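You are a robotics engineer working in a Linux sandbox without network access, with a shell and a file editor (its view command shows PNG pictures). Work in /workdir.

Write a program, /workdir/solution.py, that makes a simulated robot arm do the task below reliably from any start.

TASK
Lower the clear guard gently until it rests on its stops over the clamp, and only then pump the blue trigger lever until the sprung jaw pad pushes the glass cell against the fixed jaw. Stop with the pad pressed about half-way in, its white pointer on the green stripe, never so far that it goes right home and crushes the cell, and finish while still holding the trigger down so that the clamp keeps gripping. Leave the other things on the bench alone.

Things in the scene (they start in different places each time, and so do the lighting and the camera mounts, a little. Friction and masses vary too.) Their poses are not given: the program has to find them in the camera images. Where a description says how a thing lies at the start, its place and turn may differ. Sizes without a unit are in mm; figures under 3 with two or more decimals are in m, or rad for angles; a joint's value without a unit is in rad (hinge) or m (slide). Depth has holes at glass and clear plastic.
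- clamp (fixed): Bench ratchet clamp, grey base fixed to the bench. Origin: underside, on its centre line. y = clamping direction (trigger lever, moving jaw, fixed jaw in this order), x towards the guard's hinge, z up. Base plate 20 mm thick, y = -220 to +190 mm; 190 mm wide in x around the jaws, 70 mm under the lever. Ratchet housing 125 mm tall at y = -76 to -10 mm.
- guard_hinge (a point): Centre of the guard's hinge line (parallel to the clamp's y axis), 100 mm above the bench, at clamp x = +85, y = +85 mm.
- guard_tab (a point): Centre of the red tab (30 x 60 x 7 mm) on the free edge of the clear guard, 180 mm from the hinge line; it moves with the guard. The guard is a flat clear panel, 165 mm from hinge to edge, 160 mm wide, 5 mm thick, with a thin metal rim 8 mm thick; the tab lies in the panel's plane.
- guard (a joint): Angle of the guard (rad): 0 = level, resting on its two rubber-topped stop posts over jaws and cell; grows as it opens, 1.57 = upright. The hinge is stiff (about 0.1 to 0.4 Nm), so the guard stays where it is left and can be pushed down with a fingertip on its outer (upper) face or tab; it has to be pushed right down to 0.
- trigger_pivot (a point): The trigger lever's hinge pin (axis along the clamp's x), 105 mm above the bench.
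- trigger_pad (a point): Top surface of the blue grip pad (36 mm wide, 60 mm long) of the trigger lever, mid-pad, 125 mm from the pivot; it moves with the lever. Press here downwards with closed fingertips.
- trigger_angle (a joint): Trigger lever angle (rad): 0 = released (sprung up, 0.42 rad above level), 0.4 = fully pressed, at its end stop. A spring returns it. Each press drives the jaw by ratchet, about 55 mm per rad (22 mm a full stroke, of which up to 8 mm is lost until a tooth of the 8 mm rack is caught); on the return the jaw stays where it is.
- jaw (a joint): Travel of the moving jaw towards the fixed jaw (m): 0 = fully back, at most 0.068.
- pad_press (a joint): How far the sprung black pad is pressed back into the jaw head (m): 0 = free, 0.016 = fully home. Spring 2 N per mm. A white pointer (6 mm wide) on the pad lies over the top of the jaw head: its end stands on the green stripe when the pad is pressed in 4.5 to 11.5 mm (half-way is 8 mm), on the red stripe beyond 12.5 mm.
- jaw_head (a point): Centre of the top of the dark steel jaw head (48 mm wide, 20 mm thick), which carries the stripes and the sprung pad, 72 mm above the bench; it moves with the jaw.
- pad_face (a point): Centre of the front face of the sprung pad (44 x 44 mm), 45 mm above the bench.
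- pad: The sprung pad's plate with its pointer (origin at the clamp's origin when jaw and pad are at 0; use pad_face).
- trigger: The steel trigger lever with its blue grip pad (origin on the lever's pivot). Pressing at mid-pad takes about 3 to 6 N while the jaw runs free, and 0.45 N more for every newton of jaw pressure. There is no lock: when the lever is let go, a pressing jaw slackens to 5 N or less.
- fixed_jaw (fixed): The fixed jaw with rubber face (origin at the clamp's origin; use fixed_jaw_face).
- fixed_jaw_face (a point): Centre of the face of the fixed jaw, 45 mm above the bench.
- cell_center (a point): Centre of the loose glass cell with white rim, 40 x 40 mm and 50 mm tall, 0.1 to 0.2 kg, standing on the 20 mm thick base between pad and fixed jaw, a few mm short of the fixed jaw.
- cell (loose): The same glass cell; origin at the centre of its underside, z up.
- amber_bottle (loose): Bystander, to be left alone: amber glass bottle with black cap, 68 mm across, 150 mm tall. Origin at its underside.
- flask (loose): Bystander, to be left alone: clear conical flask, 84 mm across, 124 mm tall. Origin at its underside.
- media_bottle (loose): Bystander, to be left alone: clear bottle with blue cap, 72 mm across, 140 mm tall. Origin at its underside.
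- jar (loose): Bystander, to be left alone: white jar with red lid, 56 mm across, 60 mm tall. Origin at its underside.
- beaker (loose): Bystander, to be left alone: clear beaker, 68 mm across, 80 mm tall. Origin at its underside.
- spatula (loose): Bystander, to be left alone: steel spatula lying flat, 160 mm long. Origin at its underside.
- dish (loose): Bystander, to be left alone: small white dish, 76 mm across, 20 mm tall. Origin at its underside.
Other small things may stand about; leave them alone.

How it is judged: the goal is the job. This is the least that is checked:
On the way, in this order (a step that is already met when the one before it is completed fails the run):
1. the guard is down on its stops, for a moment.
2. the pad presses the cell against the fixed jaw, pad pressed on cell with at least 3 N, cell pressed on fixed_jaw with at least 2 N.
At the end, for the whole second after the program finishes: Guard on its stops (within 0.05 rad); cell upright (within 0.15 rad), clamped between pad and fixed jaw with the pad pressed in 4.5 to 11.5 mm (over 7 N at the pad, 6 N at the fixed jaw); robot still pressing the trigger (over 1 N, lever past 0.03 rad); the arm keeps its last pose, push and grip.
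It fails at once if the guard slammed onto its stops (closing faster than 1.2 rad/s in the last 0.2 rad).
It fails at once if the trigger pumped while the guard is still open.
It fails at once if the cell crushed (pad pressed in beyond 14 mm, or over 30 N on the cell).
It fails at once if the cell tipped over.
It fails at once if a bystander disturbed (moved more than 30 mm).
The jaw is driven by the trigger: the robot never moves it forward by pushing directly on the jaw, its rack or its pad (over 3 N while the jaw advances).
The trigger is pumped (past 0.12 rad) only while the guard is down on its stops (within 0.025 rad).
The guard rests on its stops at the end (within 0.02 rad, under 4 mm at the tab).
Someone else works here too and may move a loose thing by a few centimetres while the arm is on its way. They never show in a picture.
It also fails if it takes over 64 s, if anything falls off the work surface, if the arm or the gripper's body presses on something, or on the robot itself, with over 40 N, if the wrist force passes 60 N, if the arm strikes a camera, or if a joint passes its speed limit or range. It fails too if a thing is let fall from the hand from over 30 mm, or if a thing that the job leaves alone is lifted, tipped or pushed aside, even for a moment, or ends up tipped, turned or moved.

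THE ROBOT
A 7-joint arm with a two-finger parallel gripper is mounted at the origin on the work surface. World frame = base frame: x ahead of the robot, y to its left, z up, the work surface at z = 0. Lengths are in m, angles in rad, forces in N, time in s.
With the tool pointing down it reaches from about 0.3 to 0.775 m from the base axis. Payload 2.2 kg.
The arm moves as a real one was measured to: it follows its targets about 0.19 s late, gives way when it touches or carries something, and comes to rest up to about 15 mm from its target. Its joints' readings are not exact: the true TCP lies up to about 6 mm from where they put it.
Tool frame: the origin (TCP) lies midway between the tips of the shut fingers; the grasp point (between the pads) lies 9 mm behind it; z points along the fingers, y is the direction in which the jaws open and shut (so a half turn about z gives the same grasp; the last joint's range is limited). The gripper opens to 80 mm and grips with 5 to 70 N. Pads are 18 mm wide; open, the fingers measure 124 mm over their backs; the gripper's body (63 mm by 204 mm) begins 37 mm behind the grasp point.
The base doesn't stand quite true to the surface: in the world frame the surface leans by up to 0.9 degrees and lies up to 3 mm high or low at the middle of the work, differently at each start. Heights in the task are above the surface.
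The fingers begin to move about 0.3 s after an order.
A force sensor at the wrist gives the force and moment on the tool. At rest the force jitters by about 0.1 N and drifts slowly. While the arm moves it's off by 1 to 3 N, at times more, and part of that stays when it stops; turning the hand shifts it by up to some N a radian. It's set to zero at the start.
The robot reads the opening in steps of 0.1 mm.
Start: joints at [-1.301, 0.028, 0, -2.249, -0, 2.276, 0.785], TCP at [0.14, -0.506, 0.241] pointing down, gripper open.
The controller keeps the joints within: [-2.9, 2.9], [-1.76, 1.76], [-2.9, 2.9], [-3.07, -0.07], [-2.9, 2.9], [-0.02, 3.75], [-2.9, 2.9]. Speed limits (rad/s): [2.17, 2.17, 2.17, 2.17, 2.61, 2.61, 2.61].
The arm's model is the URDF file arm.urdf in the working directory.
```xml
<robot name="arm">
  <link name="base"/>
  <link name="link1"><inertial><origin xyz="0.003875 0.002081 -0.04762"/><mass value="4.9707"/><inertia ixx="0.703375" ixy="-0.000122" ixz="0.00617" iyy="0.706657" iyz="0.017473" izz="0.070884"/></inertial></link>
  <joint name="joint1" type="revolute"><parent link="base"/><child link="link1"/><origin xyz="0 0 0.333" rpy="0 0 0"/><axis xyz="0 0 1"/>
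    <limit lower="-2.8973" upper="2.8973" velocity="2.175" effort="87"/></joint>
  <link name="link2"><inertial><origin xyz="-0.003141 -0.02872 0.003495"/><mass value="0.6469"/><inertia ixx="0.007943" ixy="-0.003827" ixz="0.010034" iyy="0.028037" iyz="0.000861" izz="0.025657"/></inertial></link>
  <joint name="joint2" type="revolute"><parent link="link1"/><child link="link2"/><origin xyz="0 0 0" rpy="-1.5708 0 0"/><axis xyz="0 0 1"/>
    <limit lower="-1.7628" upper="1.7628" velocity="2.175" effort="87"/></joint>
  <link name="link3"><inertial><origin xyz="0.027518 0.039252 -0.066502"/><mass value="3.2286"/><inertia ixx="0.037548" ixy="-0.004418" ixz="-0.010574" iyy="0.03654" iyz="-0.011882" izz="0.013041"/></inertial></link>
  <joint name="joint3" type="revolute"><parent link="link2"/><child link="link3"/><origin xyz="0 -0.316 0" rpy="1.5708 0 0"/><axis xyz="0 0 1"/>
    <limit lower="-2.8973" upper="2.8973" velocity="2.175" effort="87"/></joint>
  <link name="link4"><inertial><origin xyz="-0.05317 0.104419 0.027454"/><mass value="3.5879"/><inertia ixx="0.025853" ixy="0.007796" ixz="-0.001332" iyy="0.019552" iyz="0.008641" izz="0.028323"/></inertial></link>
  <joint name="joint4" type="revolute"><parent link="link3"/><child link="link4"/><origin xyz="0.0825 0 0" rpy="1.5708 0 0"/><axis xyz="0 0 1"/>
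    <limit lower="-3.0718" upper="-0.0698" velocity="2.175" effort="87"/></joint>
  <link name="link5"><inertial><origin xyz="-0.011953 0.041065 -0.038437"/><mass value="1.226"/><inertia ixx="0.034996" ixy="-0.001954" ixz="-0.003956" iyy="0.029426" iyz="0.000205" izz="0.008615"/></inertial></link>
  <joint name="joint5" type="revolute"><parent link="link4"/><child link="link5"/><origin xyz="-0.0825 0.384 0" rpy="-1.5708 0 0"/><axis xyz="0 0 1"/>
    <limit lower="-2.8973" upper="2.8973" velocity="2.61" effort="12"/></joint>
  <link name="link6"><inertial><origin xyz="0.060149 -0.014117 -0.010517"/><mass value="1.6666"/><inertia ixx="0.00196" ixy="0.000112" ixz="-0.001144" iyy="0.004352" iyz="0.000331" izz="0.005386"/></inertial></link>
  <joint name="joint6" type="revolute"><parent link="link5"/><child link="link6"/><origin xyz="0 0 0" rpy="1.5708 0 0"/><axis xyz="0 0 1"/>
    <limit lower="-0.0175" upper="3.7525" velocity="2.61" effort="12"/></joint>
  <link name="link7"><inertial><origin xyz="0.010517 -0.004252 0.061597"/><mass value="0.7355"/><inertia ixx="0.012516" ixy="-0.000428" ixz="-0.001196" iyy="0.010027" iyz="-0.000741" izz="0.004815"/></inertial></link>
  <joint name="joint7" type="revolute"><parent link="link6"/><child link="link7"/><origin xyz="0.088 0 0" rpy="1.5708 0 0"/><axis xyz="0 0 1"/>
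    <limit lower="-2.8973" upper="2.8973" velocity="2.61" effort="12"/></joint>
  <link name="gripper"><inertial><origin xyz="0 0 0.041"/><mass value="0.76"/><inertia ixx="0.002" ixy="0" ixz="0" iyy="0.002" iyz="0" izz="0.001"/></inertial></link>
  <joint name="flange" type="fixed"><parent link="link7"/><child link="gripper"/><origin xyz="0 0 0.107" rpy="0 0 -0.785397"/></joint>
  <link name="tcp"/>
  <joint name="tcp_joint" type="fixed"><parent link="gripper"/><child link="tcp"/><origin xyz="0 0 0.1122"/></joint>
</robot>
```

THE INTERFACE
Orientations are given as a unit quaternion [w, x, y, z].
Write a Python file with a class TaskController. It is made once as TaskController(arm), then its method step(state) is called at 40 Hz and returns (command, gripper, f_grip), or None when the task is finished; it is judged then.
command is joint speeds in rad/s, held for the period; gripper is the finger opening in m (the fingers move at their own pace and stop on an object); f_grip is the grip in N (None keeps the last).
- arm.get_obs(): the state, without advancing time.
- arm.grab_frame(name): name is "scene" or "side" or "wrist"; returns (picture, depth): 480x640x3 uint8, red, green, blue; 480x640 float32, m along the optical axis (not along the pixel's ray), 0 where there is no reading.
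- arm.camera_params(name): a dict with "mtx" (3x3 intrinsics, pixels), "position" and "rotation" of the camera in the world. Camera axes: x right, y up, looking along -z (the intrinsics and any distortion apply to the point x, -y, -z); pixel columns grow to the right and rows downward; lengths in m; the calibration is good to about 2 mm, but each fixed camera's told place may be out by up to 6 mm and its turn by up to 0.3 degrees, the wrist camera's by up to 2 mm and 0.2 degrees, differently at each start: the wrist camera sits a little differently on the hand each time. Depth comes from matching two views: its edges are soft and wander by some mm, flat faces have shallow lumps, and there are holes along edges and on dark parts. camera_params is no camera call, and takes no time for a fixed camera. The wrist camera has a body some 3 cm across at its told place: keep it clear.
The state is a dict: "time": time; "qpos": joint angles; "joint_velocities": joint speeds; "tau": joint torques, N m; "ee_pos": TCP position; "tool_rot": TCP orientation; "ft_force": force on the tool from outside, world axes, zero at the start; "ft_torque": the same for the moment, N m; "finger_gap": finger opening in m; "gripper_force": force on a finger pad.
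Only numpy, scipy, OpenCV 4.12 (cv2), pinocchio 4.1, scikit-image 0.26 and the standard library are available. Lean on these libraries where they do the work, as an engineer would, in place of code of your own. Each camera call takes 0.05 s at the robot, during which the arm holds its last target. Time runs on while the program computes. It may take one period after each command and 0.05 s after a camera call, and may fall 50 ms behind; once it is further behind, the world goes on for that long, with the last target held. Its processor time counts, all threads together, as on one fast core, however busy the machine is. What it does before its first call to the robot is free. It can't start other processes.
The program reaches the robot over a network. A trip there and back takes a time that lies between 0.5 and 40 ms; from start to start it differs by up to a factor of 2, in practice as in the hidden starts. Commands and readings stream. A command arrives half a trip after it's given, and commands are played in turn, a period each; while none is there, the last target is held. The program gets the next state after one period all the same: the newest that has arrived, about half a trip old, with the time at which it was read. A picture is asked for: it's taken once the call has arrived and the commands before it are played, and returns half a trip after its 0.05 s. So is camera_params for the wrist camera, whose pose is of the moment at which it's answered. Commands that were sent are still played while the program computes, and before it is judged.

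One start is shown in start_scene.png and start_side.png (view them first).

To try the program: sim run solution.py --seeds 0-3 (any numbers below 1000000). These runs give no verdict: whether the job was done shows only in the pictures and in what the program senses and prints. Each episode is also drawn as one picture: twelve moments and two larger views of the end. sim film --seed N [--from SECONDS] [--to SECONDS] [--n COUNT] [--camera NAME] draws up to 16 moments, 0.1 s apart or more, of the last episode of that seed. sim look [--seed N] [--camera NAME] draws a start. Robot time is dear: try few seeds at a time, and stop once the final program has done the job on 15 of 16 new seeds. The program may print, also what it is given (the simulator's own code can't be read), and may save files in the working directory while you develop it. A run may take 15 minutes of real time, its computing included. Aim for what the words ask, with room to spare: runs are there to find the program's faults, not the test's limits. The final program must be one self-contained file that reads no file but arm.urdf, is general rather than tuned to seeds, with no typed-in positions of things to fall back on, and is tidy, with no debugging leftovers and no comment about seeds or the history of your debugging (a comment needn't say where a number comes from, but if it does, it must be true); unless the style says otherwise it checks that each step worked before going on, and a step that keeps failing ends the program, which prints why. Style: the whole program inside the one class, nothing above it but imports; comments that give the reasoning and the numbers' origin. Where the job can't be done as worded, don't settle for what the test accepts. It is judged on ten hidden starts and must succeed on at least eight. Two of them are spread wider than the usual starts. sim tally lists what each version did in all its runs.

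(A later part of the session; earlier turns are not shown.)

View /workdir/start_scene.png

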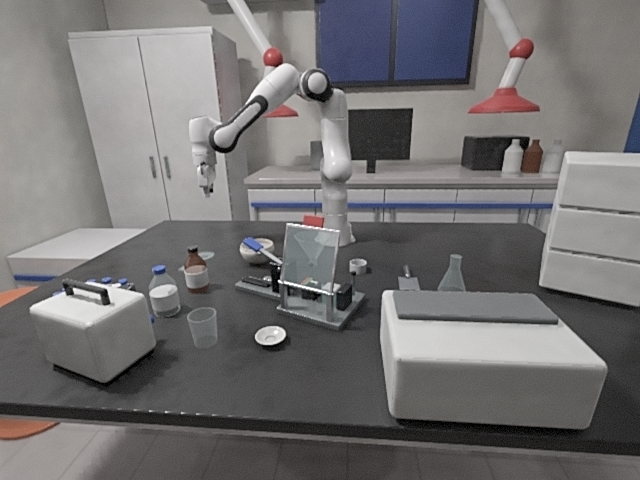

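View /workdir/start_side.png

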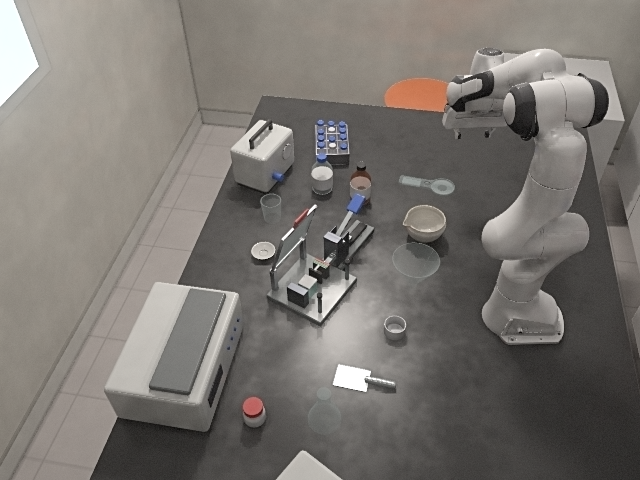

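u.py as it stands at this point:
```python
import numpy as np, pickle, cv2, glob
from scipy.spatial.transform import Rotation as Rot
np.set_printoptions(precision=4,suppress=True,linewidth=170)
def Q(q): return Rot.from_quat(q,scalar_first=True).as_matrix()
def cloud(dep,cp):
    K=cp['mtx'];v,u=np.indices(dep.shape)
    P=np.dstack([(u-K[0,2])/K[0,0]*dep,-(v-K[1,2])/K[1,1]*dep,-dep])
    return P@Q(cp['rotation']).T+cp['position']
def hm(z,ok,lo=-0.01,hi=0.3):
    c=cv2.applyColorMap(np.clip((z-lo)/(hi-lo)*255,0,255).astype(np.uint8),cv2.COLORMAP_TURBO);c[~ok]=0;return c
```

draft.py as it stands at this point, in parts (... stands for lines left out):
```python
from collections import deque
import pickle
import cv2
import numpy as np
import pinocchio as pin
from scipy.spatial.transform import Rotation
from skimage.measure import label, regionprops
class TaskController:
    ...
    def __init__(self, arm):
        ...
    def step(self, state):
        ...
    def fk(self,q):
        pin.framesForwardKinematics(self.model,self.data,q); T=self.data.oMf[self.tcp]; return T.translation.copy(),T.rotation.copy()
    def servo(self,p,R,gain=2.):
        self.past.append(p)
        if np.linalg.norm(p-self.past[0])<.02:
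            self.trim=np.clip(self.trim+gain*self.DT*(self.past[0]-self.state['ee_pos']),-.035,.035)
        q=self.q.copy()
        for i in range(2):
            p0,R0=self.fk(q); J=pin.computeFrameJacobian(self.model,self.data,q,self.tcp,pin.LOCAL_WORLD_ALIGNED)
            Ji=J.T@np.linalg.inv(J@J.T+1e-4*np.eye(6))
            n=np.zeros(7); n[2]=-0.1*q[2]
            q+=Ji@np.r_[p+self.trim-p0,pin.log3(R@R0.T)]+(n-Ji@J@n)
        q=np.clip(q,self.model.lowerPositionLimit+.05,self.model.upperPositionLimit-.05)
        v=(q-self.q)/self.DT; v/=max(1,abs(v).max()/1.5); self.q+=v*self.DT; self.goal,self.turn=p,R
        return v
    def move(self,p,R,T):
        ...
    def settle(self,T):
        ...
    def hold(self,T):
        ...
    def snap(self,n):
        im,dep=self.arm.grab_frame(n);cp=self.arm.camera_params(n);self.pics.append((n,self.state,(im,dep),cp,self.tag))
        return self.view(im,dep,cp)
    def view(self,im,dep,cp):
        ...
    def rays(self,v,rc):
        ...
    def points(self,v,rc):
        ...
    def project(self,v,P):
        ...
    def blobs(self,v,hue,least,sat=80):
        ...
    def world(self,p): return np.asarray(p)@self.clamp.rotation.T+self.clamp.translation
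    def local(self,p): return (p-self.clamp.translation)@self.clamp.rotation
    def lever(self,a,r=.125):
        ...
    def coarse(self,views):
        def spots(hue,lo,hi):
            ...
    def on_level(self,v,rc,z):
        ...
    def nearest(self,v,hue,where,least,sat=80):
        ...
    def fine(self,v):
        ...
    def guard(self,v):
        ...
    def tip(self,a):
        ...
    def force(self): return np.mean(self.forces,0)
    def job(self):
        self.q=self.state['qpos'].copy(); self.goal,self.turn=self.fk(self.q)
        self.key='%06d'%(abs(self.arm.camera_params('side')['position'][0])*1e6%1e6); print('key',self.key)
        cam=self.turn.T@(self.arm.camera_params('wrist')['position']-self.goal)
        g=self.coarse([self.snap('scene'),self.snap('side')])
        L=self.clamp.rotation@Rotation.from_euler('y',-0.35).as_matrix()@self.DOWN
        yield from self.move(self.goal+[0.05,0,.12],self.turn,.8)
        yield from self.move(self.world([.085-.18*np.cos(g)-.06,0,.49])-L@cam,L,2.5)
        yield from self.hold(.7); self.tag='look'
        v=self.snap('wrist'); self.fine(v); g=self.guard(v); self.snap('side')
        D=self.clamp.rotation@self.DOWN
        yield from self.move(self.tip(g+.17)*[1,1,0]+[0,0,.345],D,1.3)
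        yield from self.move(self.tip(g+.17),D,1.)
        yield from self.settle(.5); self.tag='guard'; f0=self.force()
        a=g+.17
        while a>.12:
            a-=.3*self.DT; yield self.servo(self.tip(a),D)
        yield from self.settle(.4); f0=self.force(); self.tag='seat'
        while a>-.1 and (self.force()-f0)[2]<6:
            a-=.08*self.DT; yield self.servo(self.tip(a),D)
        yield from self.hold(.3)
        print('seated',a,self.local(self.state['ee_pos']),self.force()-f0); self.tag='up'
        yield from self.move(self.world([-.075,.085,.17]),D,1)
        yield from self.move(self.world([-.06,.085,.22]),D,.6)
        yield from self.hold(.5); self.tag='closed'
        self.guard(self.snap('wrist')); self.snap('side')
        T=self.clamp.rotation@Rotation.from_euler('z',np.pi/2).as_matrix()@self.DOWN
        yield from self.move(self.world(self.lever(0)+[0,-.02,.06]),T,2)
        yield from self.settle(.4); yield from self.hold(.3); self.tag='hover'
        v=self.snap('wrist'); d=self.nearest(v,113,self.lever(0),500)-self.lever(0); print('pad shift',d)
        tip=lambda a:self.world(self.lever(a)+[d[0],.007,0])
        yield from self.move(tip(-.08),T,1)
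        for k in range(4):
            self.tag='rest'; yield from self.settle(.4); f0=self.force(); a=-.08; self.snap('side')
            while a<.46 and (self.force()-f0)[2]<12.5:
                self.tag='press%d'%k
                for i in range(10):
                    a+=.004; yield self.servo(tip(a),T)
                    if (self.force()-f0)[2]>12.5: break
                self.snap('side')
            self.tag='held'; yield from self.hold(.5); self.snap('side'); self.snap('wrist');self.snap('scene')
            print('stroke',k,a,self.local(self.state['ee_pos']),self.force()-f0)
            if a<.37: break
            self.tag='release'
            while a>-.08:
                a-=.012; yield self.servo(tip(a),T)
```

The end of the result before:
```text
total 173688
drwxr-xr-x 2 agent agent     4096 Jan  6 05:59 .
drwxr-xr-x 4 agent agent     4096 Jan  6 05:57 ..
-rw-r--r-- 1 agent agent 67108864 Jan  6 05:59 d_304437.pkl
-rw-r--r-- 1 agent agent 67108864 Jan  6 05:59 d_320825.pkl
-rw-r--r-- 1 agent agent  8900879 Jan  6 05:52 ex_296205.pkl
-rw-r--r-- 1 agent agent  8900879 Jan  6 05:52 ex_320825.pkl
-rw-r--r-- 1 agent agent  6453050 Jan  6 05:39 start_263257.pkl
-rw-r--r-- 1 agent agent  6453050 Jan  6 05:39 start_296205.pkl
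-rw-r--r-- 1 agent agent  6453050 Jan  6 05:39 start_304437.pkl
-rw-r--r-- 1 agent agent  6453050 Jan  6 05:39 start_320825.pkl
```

```bash
cd /workdir; rm data/d_*; python3 - <<'E'
s=open('draft.py').read()
s=s.replace("(n,self.state,(im,dep),cp,self.tag)","(n,self.state,(im,dep if n=='wrist' or not self.tag else None),cp,self.tag)")
s=s.replace("def servo(self,p,R,gain=2.):","def servo(self,p,R,give=0,gain=2.):").replace("(self.past[0]-self.state['ee_pos'])","(self.past[0]+give-self.state['ee_pos'])")
s=s.replace("a+=.004; yield self.servo(tip(a),T)","a+=.004; yield self.servo(tip(a),T,give(a))").replace("a-=.012; yield self.servo(tip(a),T)","a-=.012; yield self.servo(tip(a),T,give(a))")
s=s.replace("        for k in range(4):\n","""        def give(a):
            n=self.clamp.rotation@[0,np.sin(.42-a),np.cos(.42-a)]; f=self.force()-f0
            return .0015*(f-n*(n@f))
        for k in range(4):
""")
s=s.replace("self.snap('wrist');self.snap('scene')","[self.snap('side') for i in range(3 if a<.37 else 0)]")
open('draft.py','w').write(s)
E
sim run draft.py --seeds 1-3; ls -la data
cat >> u.py <<'E'
def plot(series,w=900,h=300,title='',yl=None):
    im=np.full((h,w,3),255,np.uint8)
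    X=np.concatenate([s[0] for s in series]);Y=np.concatenate([s[1] for s in series])
    x0,x1=np.nanmin(X),np.nanmax(X);y0,y1=yl or (np.nanmin(Y),np.nanmax(Y))
    fx=lambda x:45+(x-x0)/(x1-x0)*(w-55);fy=lambda y:h-20-(y-y0)/(y1-y0)*(h-40)
    def ticks(a,b):
        s=10**np.floor(np.log10((b-a)/6));s*=[k for k in (1,2,5,10) if (b-a)/(s*k)<14][0];return np.arange(np.ceil(a/s),b/s)*s
    for t in ticks(x0,x1): cv2.line(im,(int(fx(t)),20),(int(fx(t)),h-20),(220,)*3);cv2.putText(im,'%g'%round(t,4),(int(fx(t))-8,h-5),0,.38,0)
    for t in ticks(y0,y1): cv2.line(im,(45,int(fy(t))),(w,int(fy(t))),(220,)*3);cv2.putText(im,'%g'%round(t,4),(2,int(fy(t))+4),0,.38,0)
    C=[(0,0,220),(0,160,0),(220,0,0),(0,140,220),(180,0,180),(0,0,0),(160,160,0),(100,100,100)]
    for i,(x,y) in enumerate(series):
        ok=np.isfinite(y)
        if ok.any(): cv2.polylines(im,[np.c_[fx(np.array(x)[ok]),fy(np.array(y)[ok])].astype(np.int32)],False,C[i%8],1,cv2.LINE_AA)
    cv2.putText(im,title,(50,14),0,.5,0);return im
E
cat > an.py <<'E'
from u import *
rows=[]
for f in sorted(glob.glob('data/d_*')):
    log,pics,H=pickle.load(open(f,'rb'));C=H[:3,:3];o=H[:3,3]
    t=np.array([l[0]['time'] for l in log]);F=np.array([l[0]['ft_force'] for l in log])@C;P=(np.array([l[0]['ee_pos'] for l in log])-o)@C;G=(np.array([l[2] for l in log])-o)@C;tag=np.array([l[4] for l in log]);tr=np.array([l[3] for l in log])@C
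    a=.42-np.arcsin((P[:,2]-.105-.008)/.125)
    S=[]
    for k in range(4):
        i=np.where(tag=='press%d'%k)[0]
        if len(i): i=np.arange(i[0],min(i[-1]+20,len(t)));G_=F[i]-F[i[0]];S.append((a[i],G_[:,2]*np.cos(.42-a[i])+G_[:,1]*np.sin(.42-a[i])))
    m=t>6
    rows.append(np.hstack([np.vstack([plot([(t[m],F[m,j]) for j in range(3)],1100,260,f+' F'),plot([(t[m],1e3*(P-G)[m,j]) for j in range(3)]+[(t[m],1e3*tr[m,j]) for j in range(3)],1100,260,'err, trim',(-30,30))]),plot(S,700,520,'Fn vs angle')]))
cv2.imwrite('m.png',np.vstack(rows))
E
python3 an.py 2>/dev/null
```

View /workdir/m.png

```text
seed 1: stopped at 42.20 s: the program stopped with an error, or used up its computing time (42.2 s, 0.06 s of it while the program computed)
  peaks (forces smoothed over 0.04 s; joint_speed as a share of its limit): {'wrist_N': 15.17, 'joint_speed': 0.57}
  printed:
    Traceback (most recent call last):
      File "/workdir/draft.py", line 23, in step
        pickle.dump((self.log,self.pics,self.clamp.homogeneous),open('data/d_%s.pkl'%self.key,'wb')); return None
        ~~~~~~~~~~~^^^^^^^^^^^^^^^^^^^^^^^^^^^^^^^^^^^^^^^^^^^^^^^^^^^^^^^^^^^^^^^^^^^^^^^^^^^^^^^^^
    OSError: [Errno 27] File too large
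    key 320825
    cand 0.048 [ 0.497  0.146 -0.   ] yaw 0.16 guard 1.25
    cand 0.051 [ 0.491  0.145 -0.   ] yaw 0.06 guard 1.24
    cand 0.077 [ 0.536  0.318 -0.   ] yaw 2.66 guard 1.00
    cand 0.078 [ 0.555  0.311 -0.   ] yaw 2.91 guard 1.20
    fine [0.4949 0.1466 0.0059] yaw 0.108 green [0.     0.0402 0.072 ] plane [-0.0015 -0.013   0.0085]
    guard 1.236 1211 y [-0.0339  0.0245] r [0.1698 0.1932 0.1953]
    seated -0.029676136301675066 [-0.08282018  0.08547923  0.10200313] [-2.33081479 -1.11559941  6.6756761 ]
    guard 0.017 3537 y [-0.0305  0.0253] r [0.1648 0.178  0.1963]
    pad shift [-3.81575430e-03 -2.02439094e-03 -2.35922393e-14]
    stroke 0 0.4800000000000004 [-0.0041365  -0.16242342  0.10981327] [-3.37133079  1.18457637 11.74225296]
    stroke 1 0.4800000000000004 [-0.00972809 -0.16232917  0.11004149] [-8.21322798  0.5166009  12.87390946]
    stroke 2 0.37200000000000033 [-0.00835388 -0.16065045  0.124724  ] [-5.31871833  2.13336435 13.71474856]
    stroke 3 0.3360000000000003 [-0.00934524 -0.15962484  0.12900471] [-6.88708117  2.4483048  13.02716941]
seed 2: ran (38.5 s, 0.22 s of it while the program computed)
  peaks (forces smoothed over 0.04 s; joint_speed as a share of its limit): {'wrist_N': 15.32, 'joint_speed': 0.57}
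  printed:
    key 296205
    cand 0.047 [ 0.545 -0.07  -0.   ] yaw -0.59 guard 1.20
    cand 0.048 [ 0.544 -0.058 -0.   ] yaw -0.54 guard 1.26
    cand 0.095 [ 0.776  0.465 -0.   ] yaw -1.29 guard 2.70
    cand 0.095 [ 0.766  0.515 -0.   ] yaw -0.99 guard 2.63
    fine [ 0.5423 -0.0765  0.0032] yaw -0.561 green [-0.     0.038  0.072] plane [ 0.0081 -0.0059 -0.0016]
    guard 1.258 1262 y [-0.0332  0.0276] r [0.1595 0.1948 0.1969]
    seated -0.038483726014969716 [-0.08275872  0.08558177  0.10346269] [-4.09563721 -0.11037545  9.33325956]
    guard 0.018 3527 y [-0.0321  0.0239] r [0.1693 0.1826 0.2005]
    pad shift [-2.79136229e-03 -2.30167260e-03 -2.35089725e-14]
    stroke 0 0.4800000000000004 [-0.00228985 -0.16155712  0.11136865] [-1.74538362  2.45197946 12.59544014]
    stroke 1 0.4800000000000004 [-0.00763971 -0.1625926   0.1114575 ] [-5.980032    3.96725358 13.67738012]
    stroke 2 0.3440000000000003 [-0.00838166 -0.16066297  0.12783136] [-3.93674734  4.55270089 13.54591099]
seed 3: stopped at 44.48 s: the program stopped with an error, or used up its computing time (44.48 s, 0.06 s of it while the program computed)
  peaks (forces smoothed over 0.04 s; joint_speed as a share of its limit): {'wrist_N': 15.37, 'joint_speed': 0.57}
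  printed:
    Traceback (most recent call last):
      File "/workdir/draft.py", line 23, in step
        pickle.dump((self.log,self.pics,self.clamp.homogeneous),open('data/d_%s.pkl'%self.key,'wb')); return None
        ~~~~~~~~~~~^^^^^^^^^^^^^^^^^^^^^^^^^^^^^^^^^^^^^^^^^^^^^^^^^^^^^^^^^^^^^^^^^^^^^^^^^^^^^^^^^
    OSError: [Errno 27] File too large
    key 263257
    cand 0.045 [ 0.503  0.077 -0.   ] yaw -0.09 guard 1.16
    cand 0.054 [ 0.502  0.086 -0.   ] yaw 0.01 guard 1.20
    cand 0.068 [ 0.5    0.239 -0.   ] yaw -3.14 guard 1.00
    cand 0.072 [ 0.529  0.251 -0.   ] yaw -2.89 guard 1.24
    fine [0.4997 0.077  0.0035] yaw 0.042 green [0.     0.0354 0.072 ] plane [ 0.0239 -0.0073 -0.0079]
    guard 1.271 1180 y [-0.0332  0.027 ] r [0.1619 0.1934 0.1954]
    seated -0.03426323721602617 [-0.08277008  0.08551798  0.10103906] [-2.89452773 -0.50306979  7.31958724]
    guard 0.014 3496 y [-0.0298  0.0261] r [0.1644 0.1776 0.1958]
    pad shift [-4.50762130e-03  3.03886540e-04 -2.39808173e-14]
    stroke 0 0.4800000000000004 [-0.00461601 -0.16200214  0.10951299] [-4.01162657  1.78452424 12.09163546]
    stroke 1 0.4800000000000004 [-0.01054483 -0.16174386  0.10974452] [-8.80208704  2.21025567 11.85148628]
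    stroke 2 0.4800000000000004 [-0.01015217 -0.16172436  0.11057266] [-6.6929181   1.49404585 12.78433206]
    stroke 3 0.37600000000000033 [-0.00924534 -0.160234    0.12387055] [-6.03133963  2.99119936 13.66558056]
seed 1 drawn, picture: /workdir/pics/film_11_1.png
seed 2 drawn, picture: /workdir/pics/film_11_2.png
seed 3 drawn, picture: /workdir/pics/film_11_3.png
3 run
total 230188
drwxr-xr-x 2 agent agent     4096 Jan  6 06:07 .
drwxr-xr-x 4 agent agent     4096 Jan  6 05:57 ..
-rw-r--r-- 1 agent agent 67108864 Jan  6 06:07 d_263257.pkl
-rw-r--r-- 1 agent agent 57855645 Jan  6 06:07 d_296205.pkl
-rw-r--r-- 1 agent agent 67108864 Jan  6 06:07 d_320825.pkl
-rw-r--r-- 1 agent agent  8900879 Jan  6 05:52 ex_296205.pkl
-rw-r--r-- 1 agent agent  8900879 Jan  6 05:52 ex_320825.pkl
-rw-r--r-- 1 agent agent  6453050 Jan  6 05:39 start_263257.pkl
-rw-r--r-- 1 agent agent  6453050 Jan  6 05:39 start_296205.pkl
-rw-r--r-- 1 agent agent  6453050 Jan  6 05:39 start_304437.pkl
-rw-r--r-- 1 agent agent  6453050 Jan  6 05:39 start_320825.pkl
```

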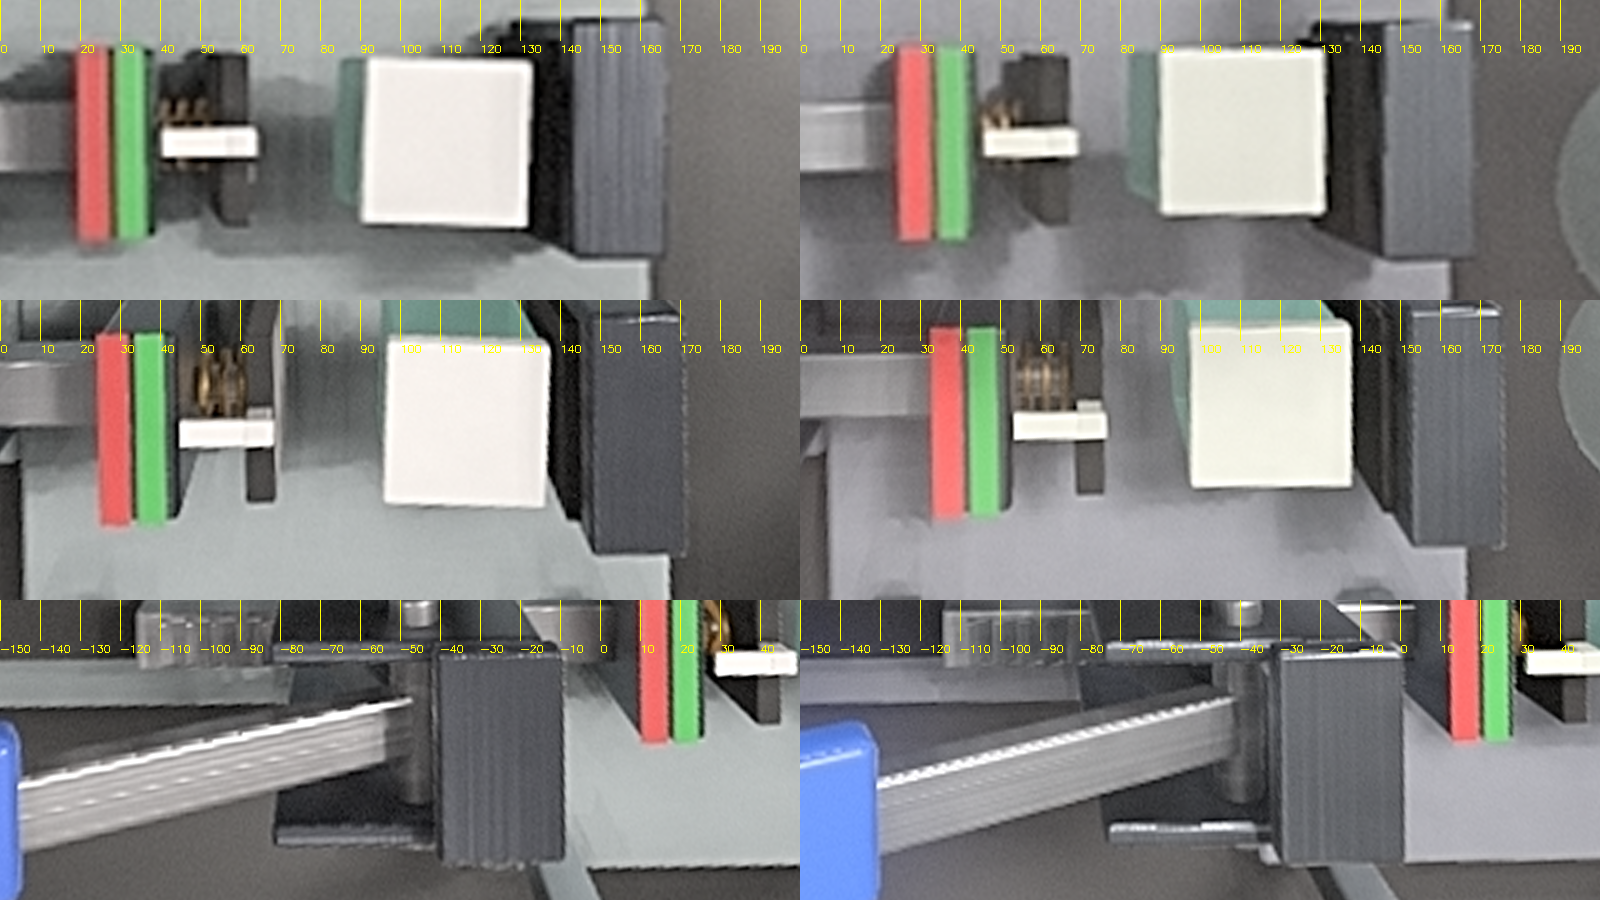

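```bash
cd /workdir; cat > salv.py <<'E'
from u import *
for k,o,yaw,c in (('320825',[0.4949,0.1466,0.0059],.108,[-.0015,-.013]),('263257',[0.4997,0.077,0.0035],.042,[.0239,-.0073])):
    f='data/d_%s.pkl'%k
    U=pickle._Unpickler(open(f,'rb'))
    try: U.load(); continue
    except Exception as e: pass
    log=U.memo[0]; pics=[v for v in U.memo.values() if isinstance(v,tuple) and len(v)==5 and isinstance(v[0],str) and v[0] in('side','wrist','scene')]
    H=np.eye(4);H[:3,3]=o;H[:3,:3]=Rot.align_vectors([[-c[0],-c[1],1],[-np.sin(yaw),np.cos(yaw),0]],[[0,0,1],[0,1,0]],weights=[np.inf,1])[0].as_matrix()
    print(len(log),len(pics));pickle.dump((log,pics,H),open(f,'wb'))
E
python3 salv.py; python3 an.py 2>&1 | tail -3
```

View /workdir/m.png

```text
1546 64
1637 64
/workdir/an.py:6: RuntimeWarning: invalid value encountered in arcsin
  a=.42-np.arcsin((P[:,2]-.105-.008)/.125)
```

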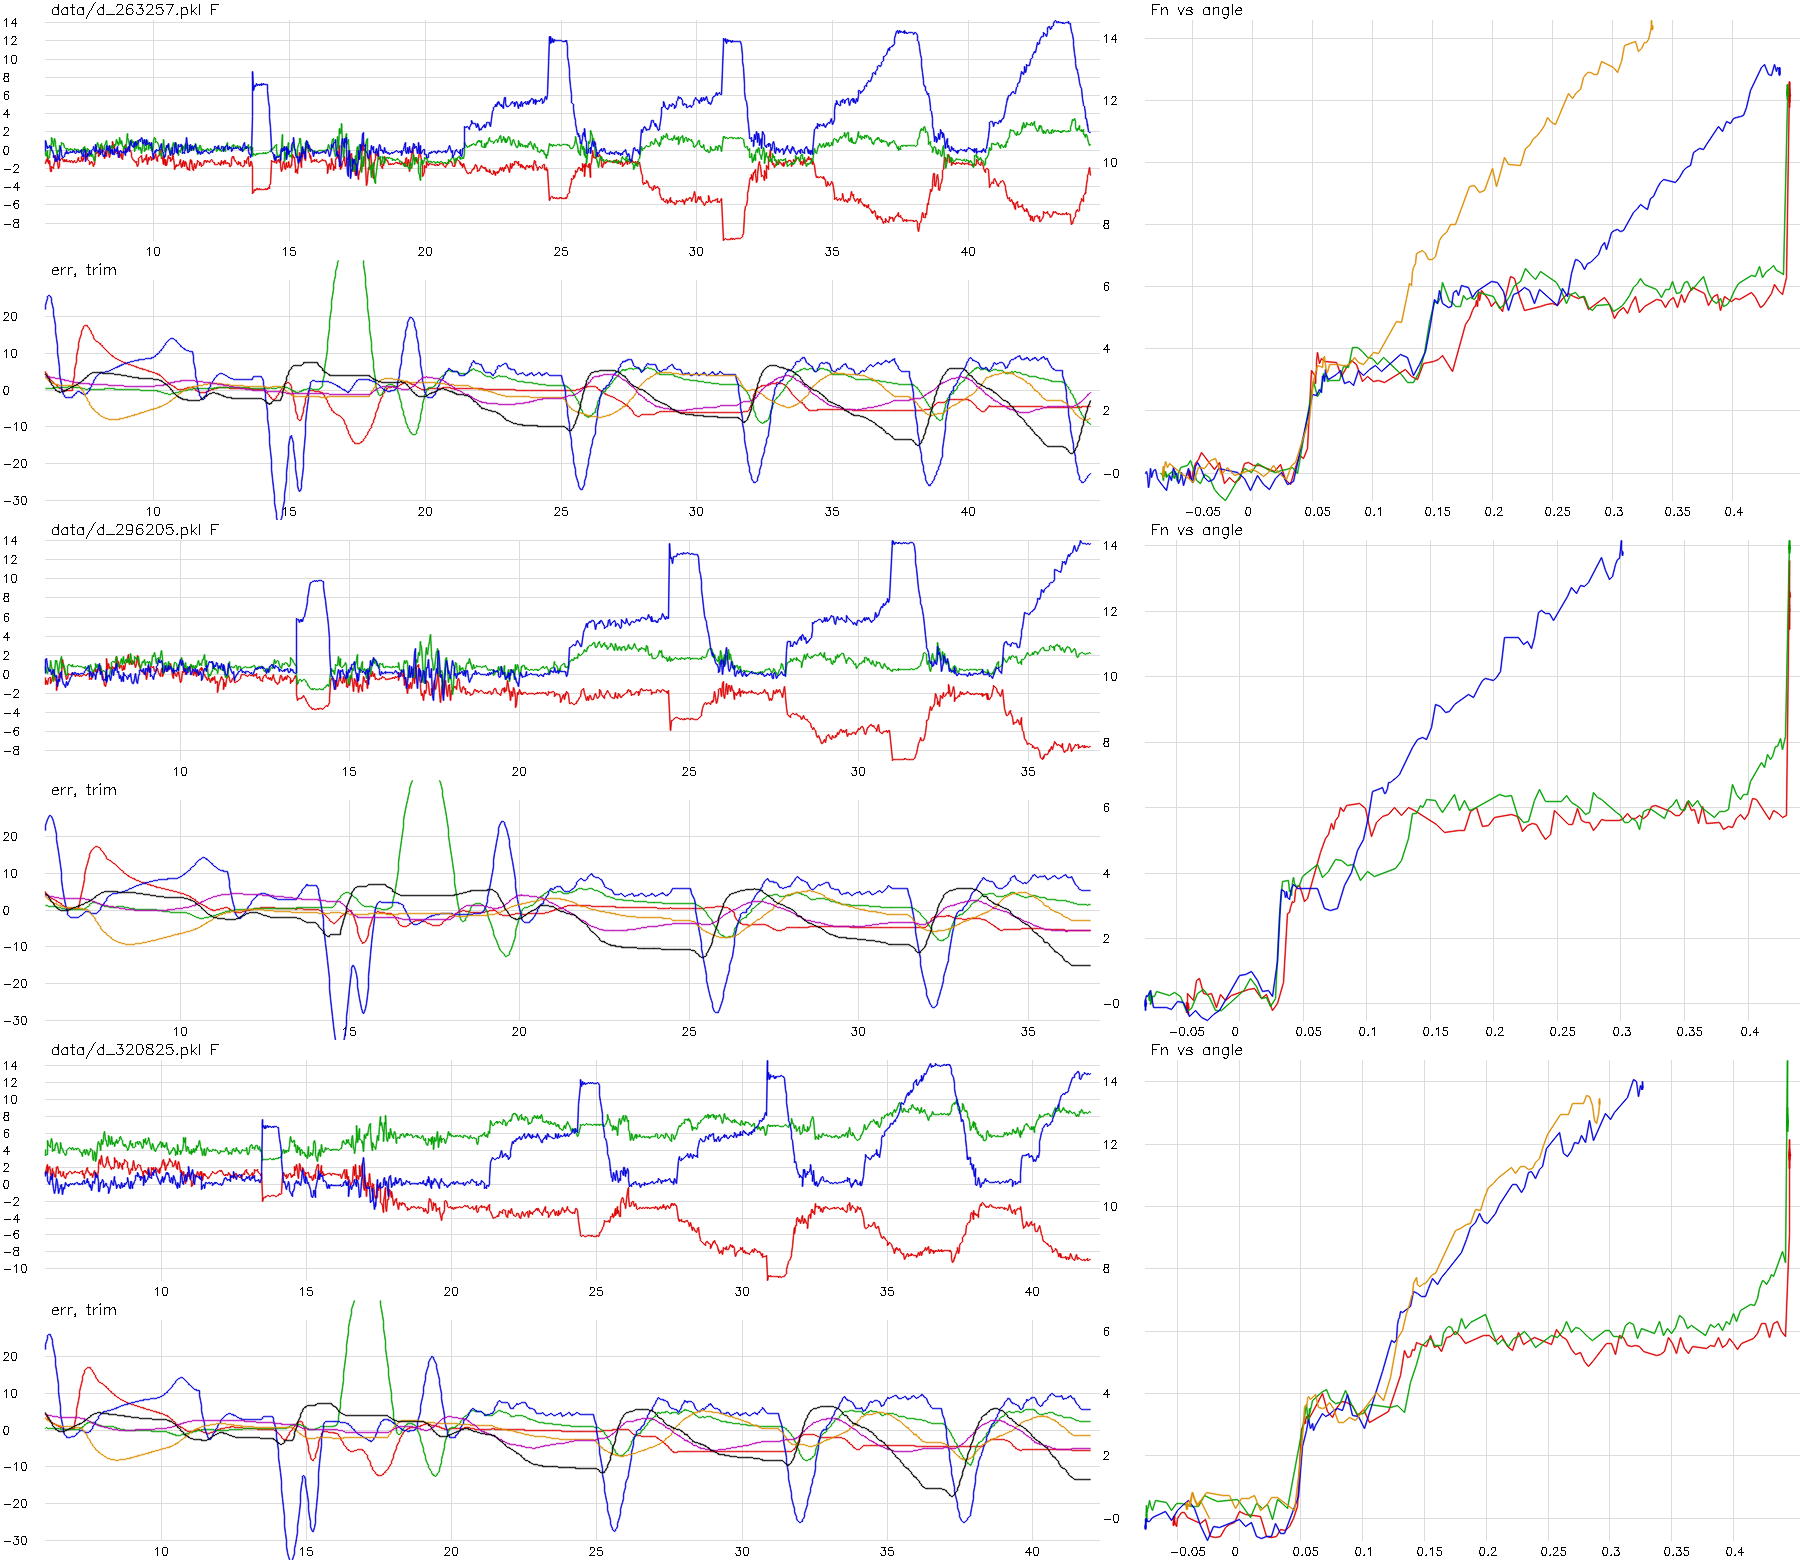

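```bash
cd /workdir; cat >> u.py <<'E'
def ortho(im,cp,H,z0=.072,y0=0,y1=.17,s=.0005,xw=.04):
    Y,X=np.meshgrid(np.arange(y0,y1-1e-9,s),np.arange(-xw,xw-1e-9,s))
    W=(np.dstack([X,Y,X*0+z0])@H[:3,:3].T+H[:3,3]-cp['position'])@Q(cp['rotation']);K=cp['mtx']
    return cv2.remap(im[...,::-1].copy(),(K[0,2]+K[0,0]*W[...,0]/-W[...,2]).astype('f'),(K[1,2]+K[0,0]*W[...,1]/W[...,2]).astype('f'),cv2.INTER_CUBIC)
E
cat > an2.py <<'E'
from u import *
cols=[]
for f in sorted(glob.glob('data/d_*')):
    log,pics,H=pickle.load(open(f,'rb'))
    L=[p for p in pics if p[4] in('look','closed')]+[p for p in pics if p[4]=='held'][:3]
    O=[ortho(p[2][0],p[3],H,s=.0003,xw=.027) for p in L]
    pr=O[-1][30:150].mean(0);y=np.arange(len(pr))*.3
    cols.append(np.vstack(O+[plot([(y,pr[:,j]) for j in (2,1,0)],O[0].shape[1],280)]))
cv2.imwrite('m.png',np.hstack(cols))
E
python3 an2.py
```

View /workdir/m.png

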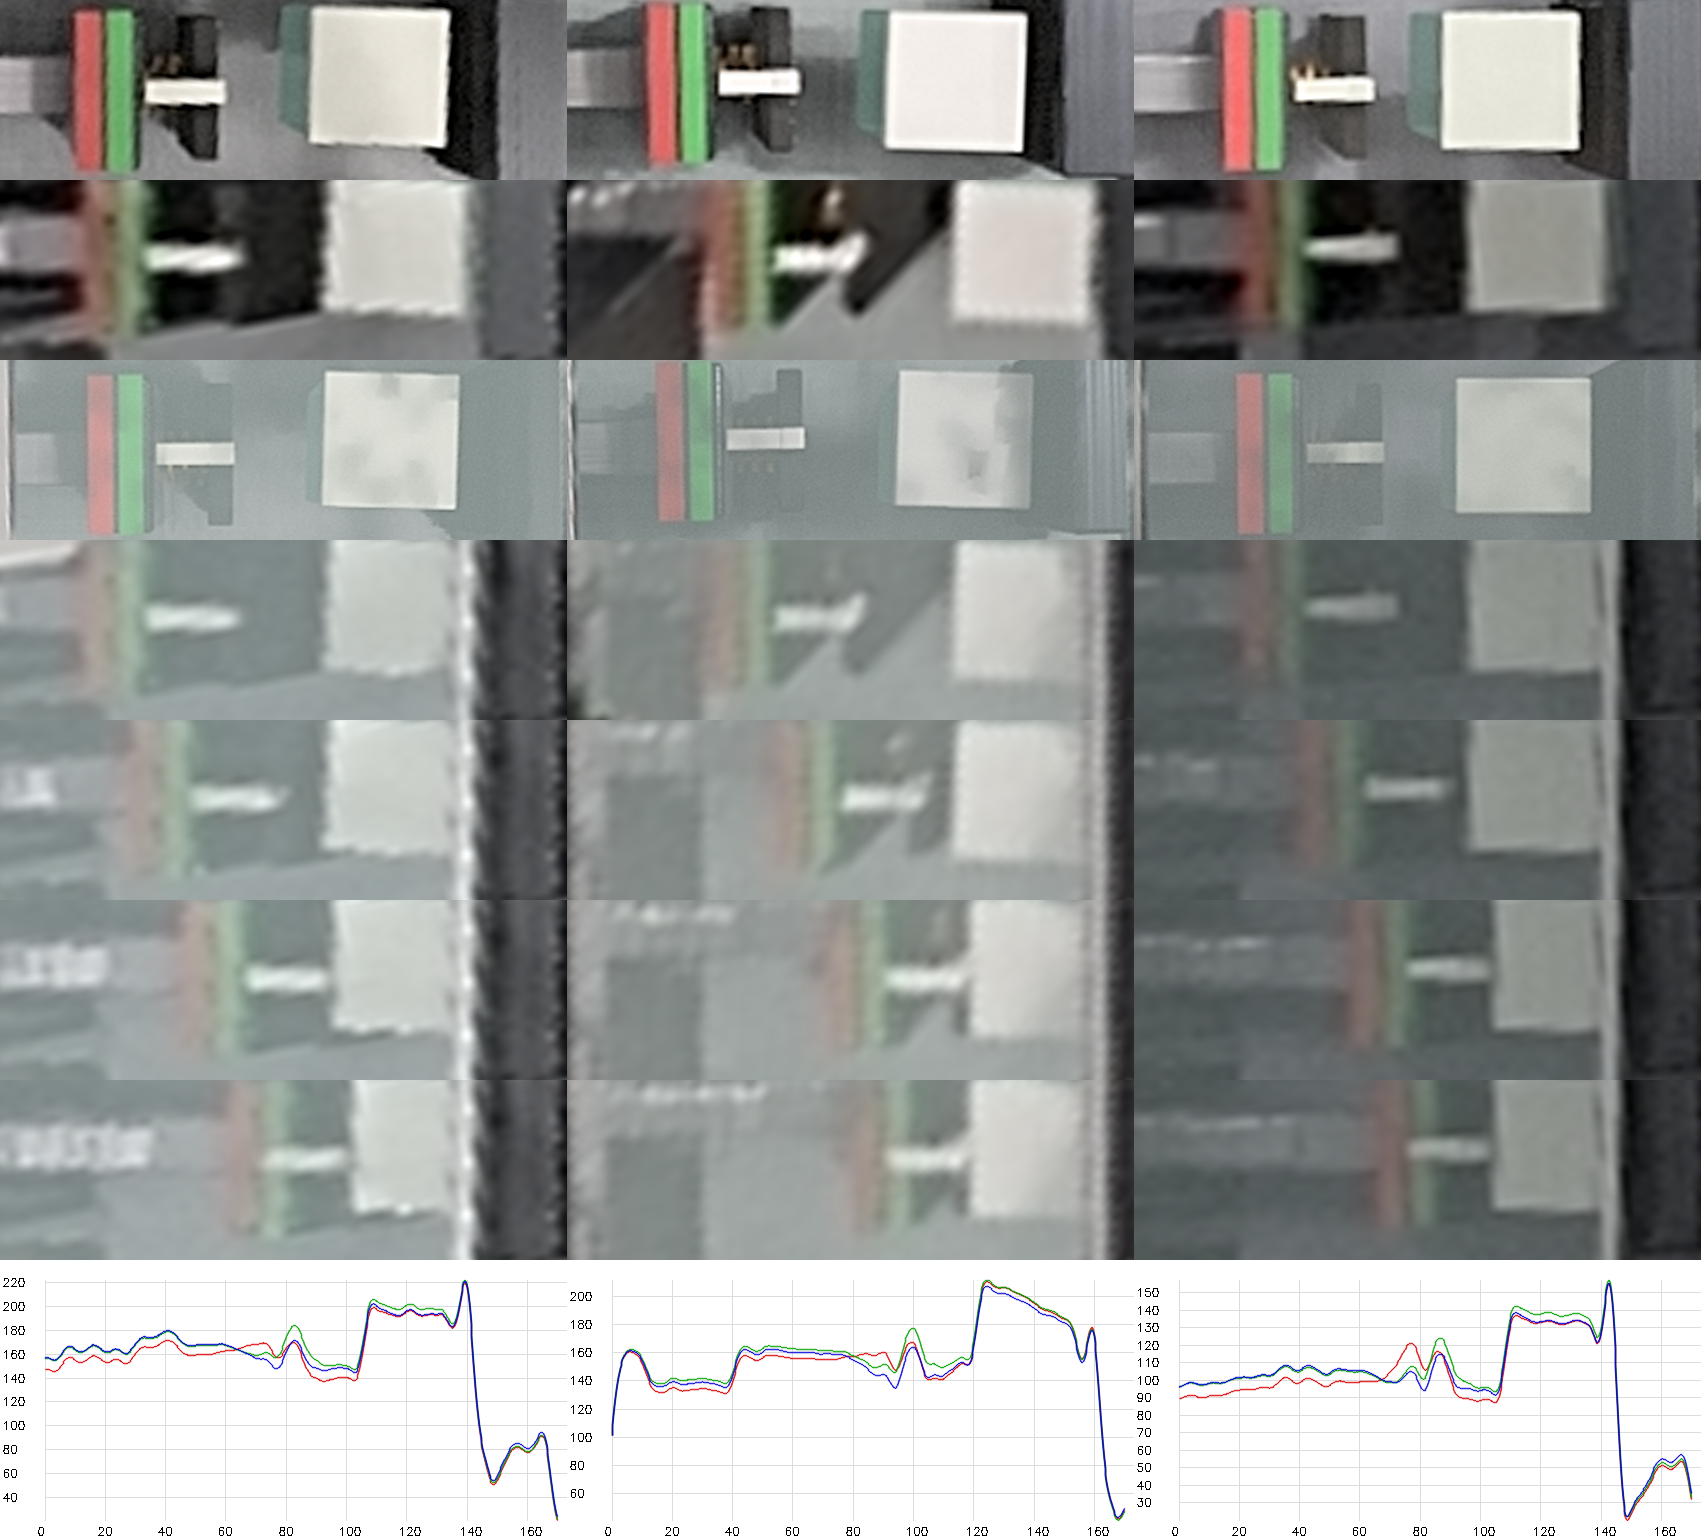

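```bash
cd /workdir; cat > an3.py <<'E'
from u import *
from scipy.ndimage import gaussian_filter1d as gf
top=[];bot=[]
def measure(im,cp,H):
    O=ortho(im,cp,H,y0=-.01,y1=.18).astype('f')
    k=np.zeros((80,32),'f');k[:,:16]=-1;k[:,16:]=1
    r=cv2.filter2D(O[...,1]-O[...,2],-1,k/abs(k).sum());i,j=np.unravel_index(r.argmax(),r.shape)
    L=O.mean(2);side=np.r_[L[i-30:i-12],L[i+12:i+30]].mean(0);mid=L[i-5:i+5].mean(0)
    e=gf(side,2,order=1);c=j+36+e[j+36:j+90].argmax()
    ptr=np.convolve(mid-side,np.ones(46),'same');p=j+15+ptr[j+15:j+70].argmax()
    g=j+gf(side,2)[j:j+18].argmax()
    return r.max(),j/2,(c-j)/2,(p-j)/2,(c-g)/2
if __name__=='__main__':
  for f in sorted(glob.glob('data/d_*')):
    log,pics,H=pickle.load(open(f,'rb'))
    R=[]
    for n,st,(im,dep),cp,tag in pics:
        if tag=='hover':
            top.append(im[...,::-1]);h=cv2.cvtColor(im,cv2.COLOR_RGB2HSV).astype(int);m=(abs(h[...,0]-113)<12)&(h[...,1]>80)&(dep>0)
            L=(cloud(dep,cp)[m]-H[:3,3])@H[:3,:3];print(np.percentile(L,[1,50,99],axis=0),np.polyfit(L[:,1]+.156,L[:,2],1))
        if n=='side' and tag[:4] in('pres','held','rest'): R.append((st['time'],st['ft_force'][2])+measure(im,cp,H))
    R=np.array(R);t=R[:,0];print(R[:,2].min())
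    bot.append(plot([(t,(R[:,1]-5.6)/.9),(t,36-R[:,4]),(t,R[:8,5].mean()-R[:,5]),(t,31-R[:,6])],640,480,'force, cell edge, pointer, cell-green',(-6,13)))
  cv2.imwrite('m.png',np.vstack([np.hstack(top),np.hstack(bot)]))
E
python3 an3.py
```

View /workdir/m.png

```text
[[-0.0258 -0.1876  0.1277]
 [-0.0054 -0.1565  0.1585]
 [ 0.0115 -0.1305  0.1699]] [-0.3128  0.1575]
8.674219131469727
[[-0.0237 -0.4342  0.0617]
 [-0.0028 -0.1596  0.1593]
 [ 0.3099 -0.1325  0.1703]] [0.2112 0.1592]
6.977344036102295
[[-0.0248 -0.1916  0.1258]
 [-0.0044 -0.1589  0.1583]
 [ 0.0114 -0.1334  0.1697]] [-0.3124  0.1566]
7.496484279632568
```

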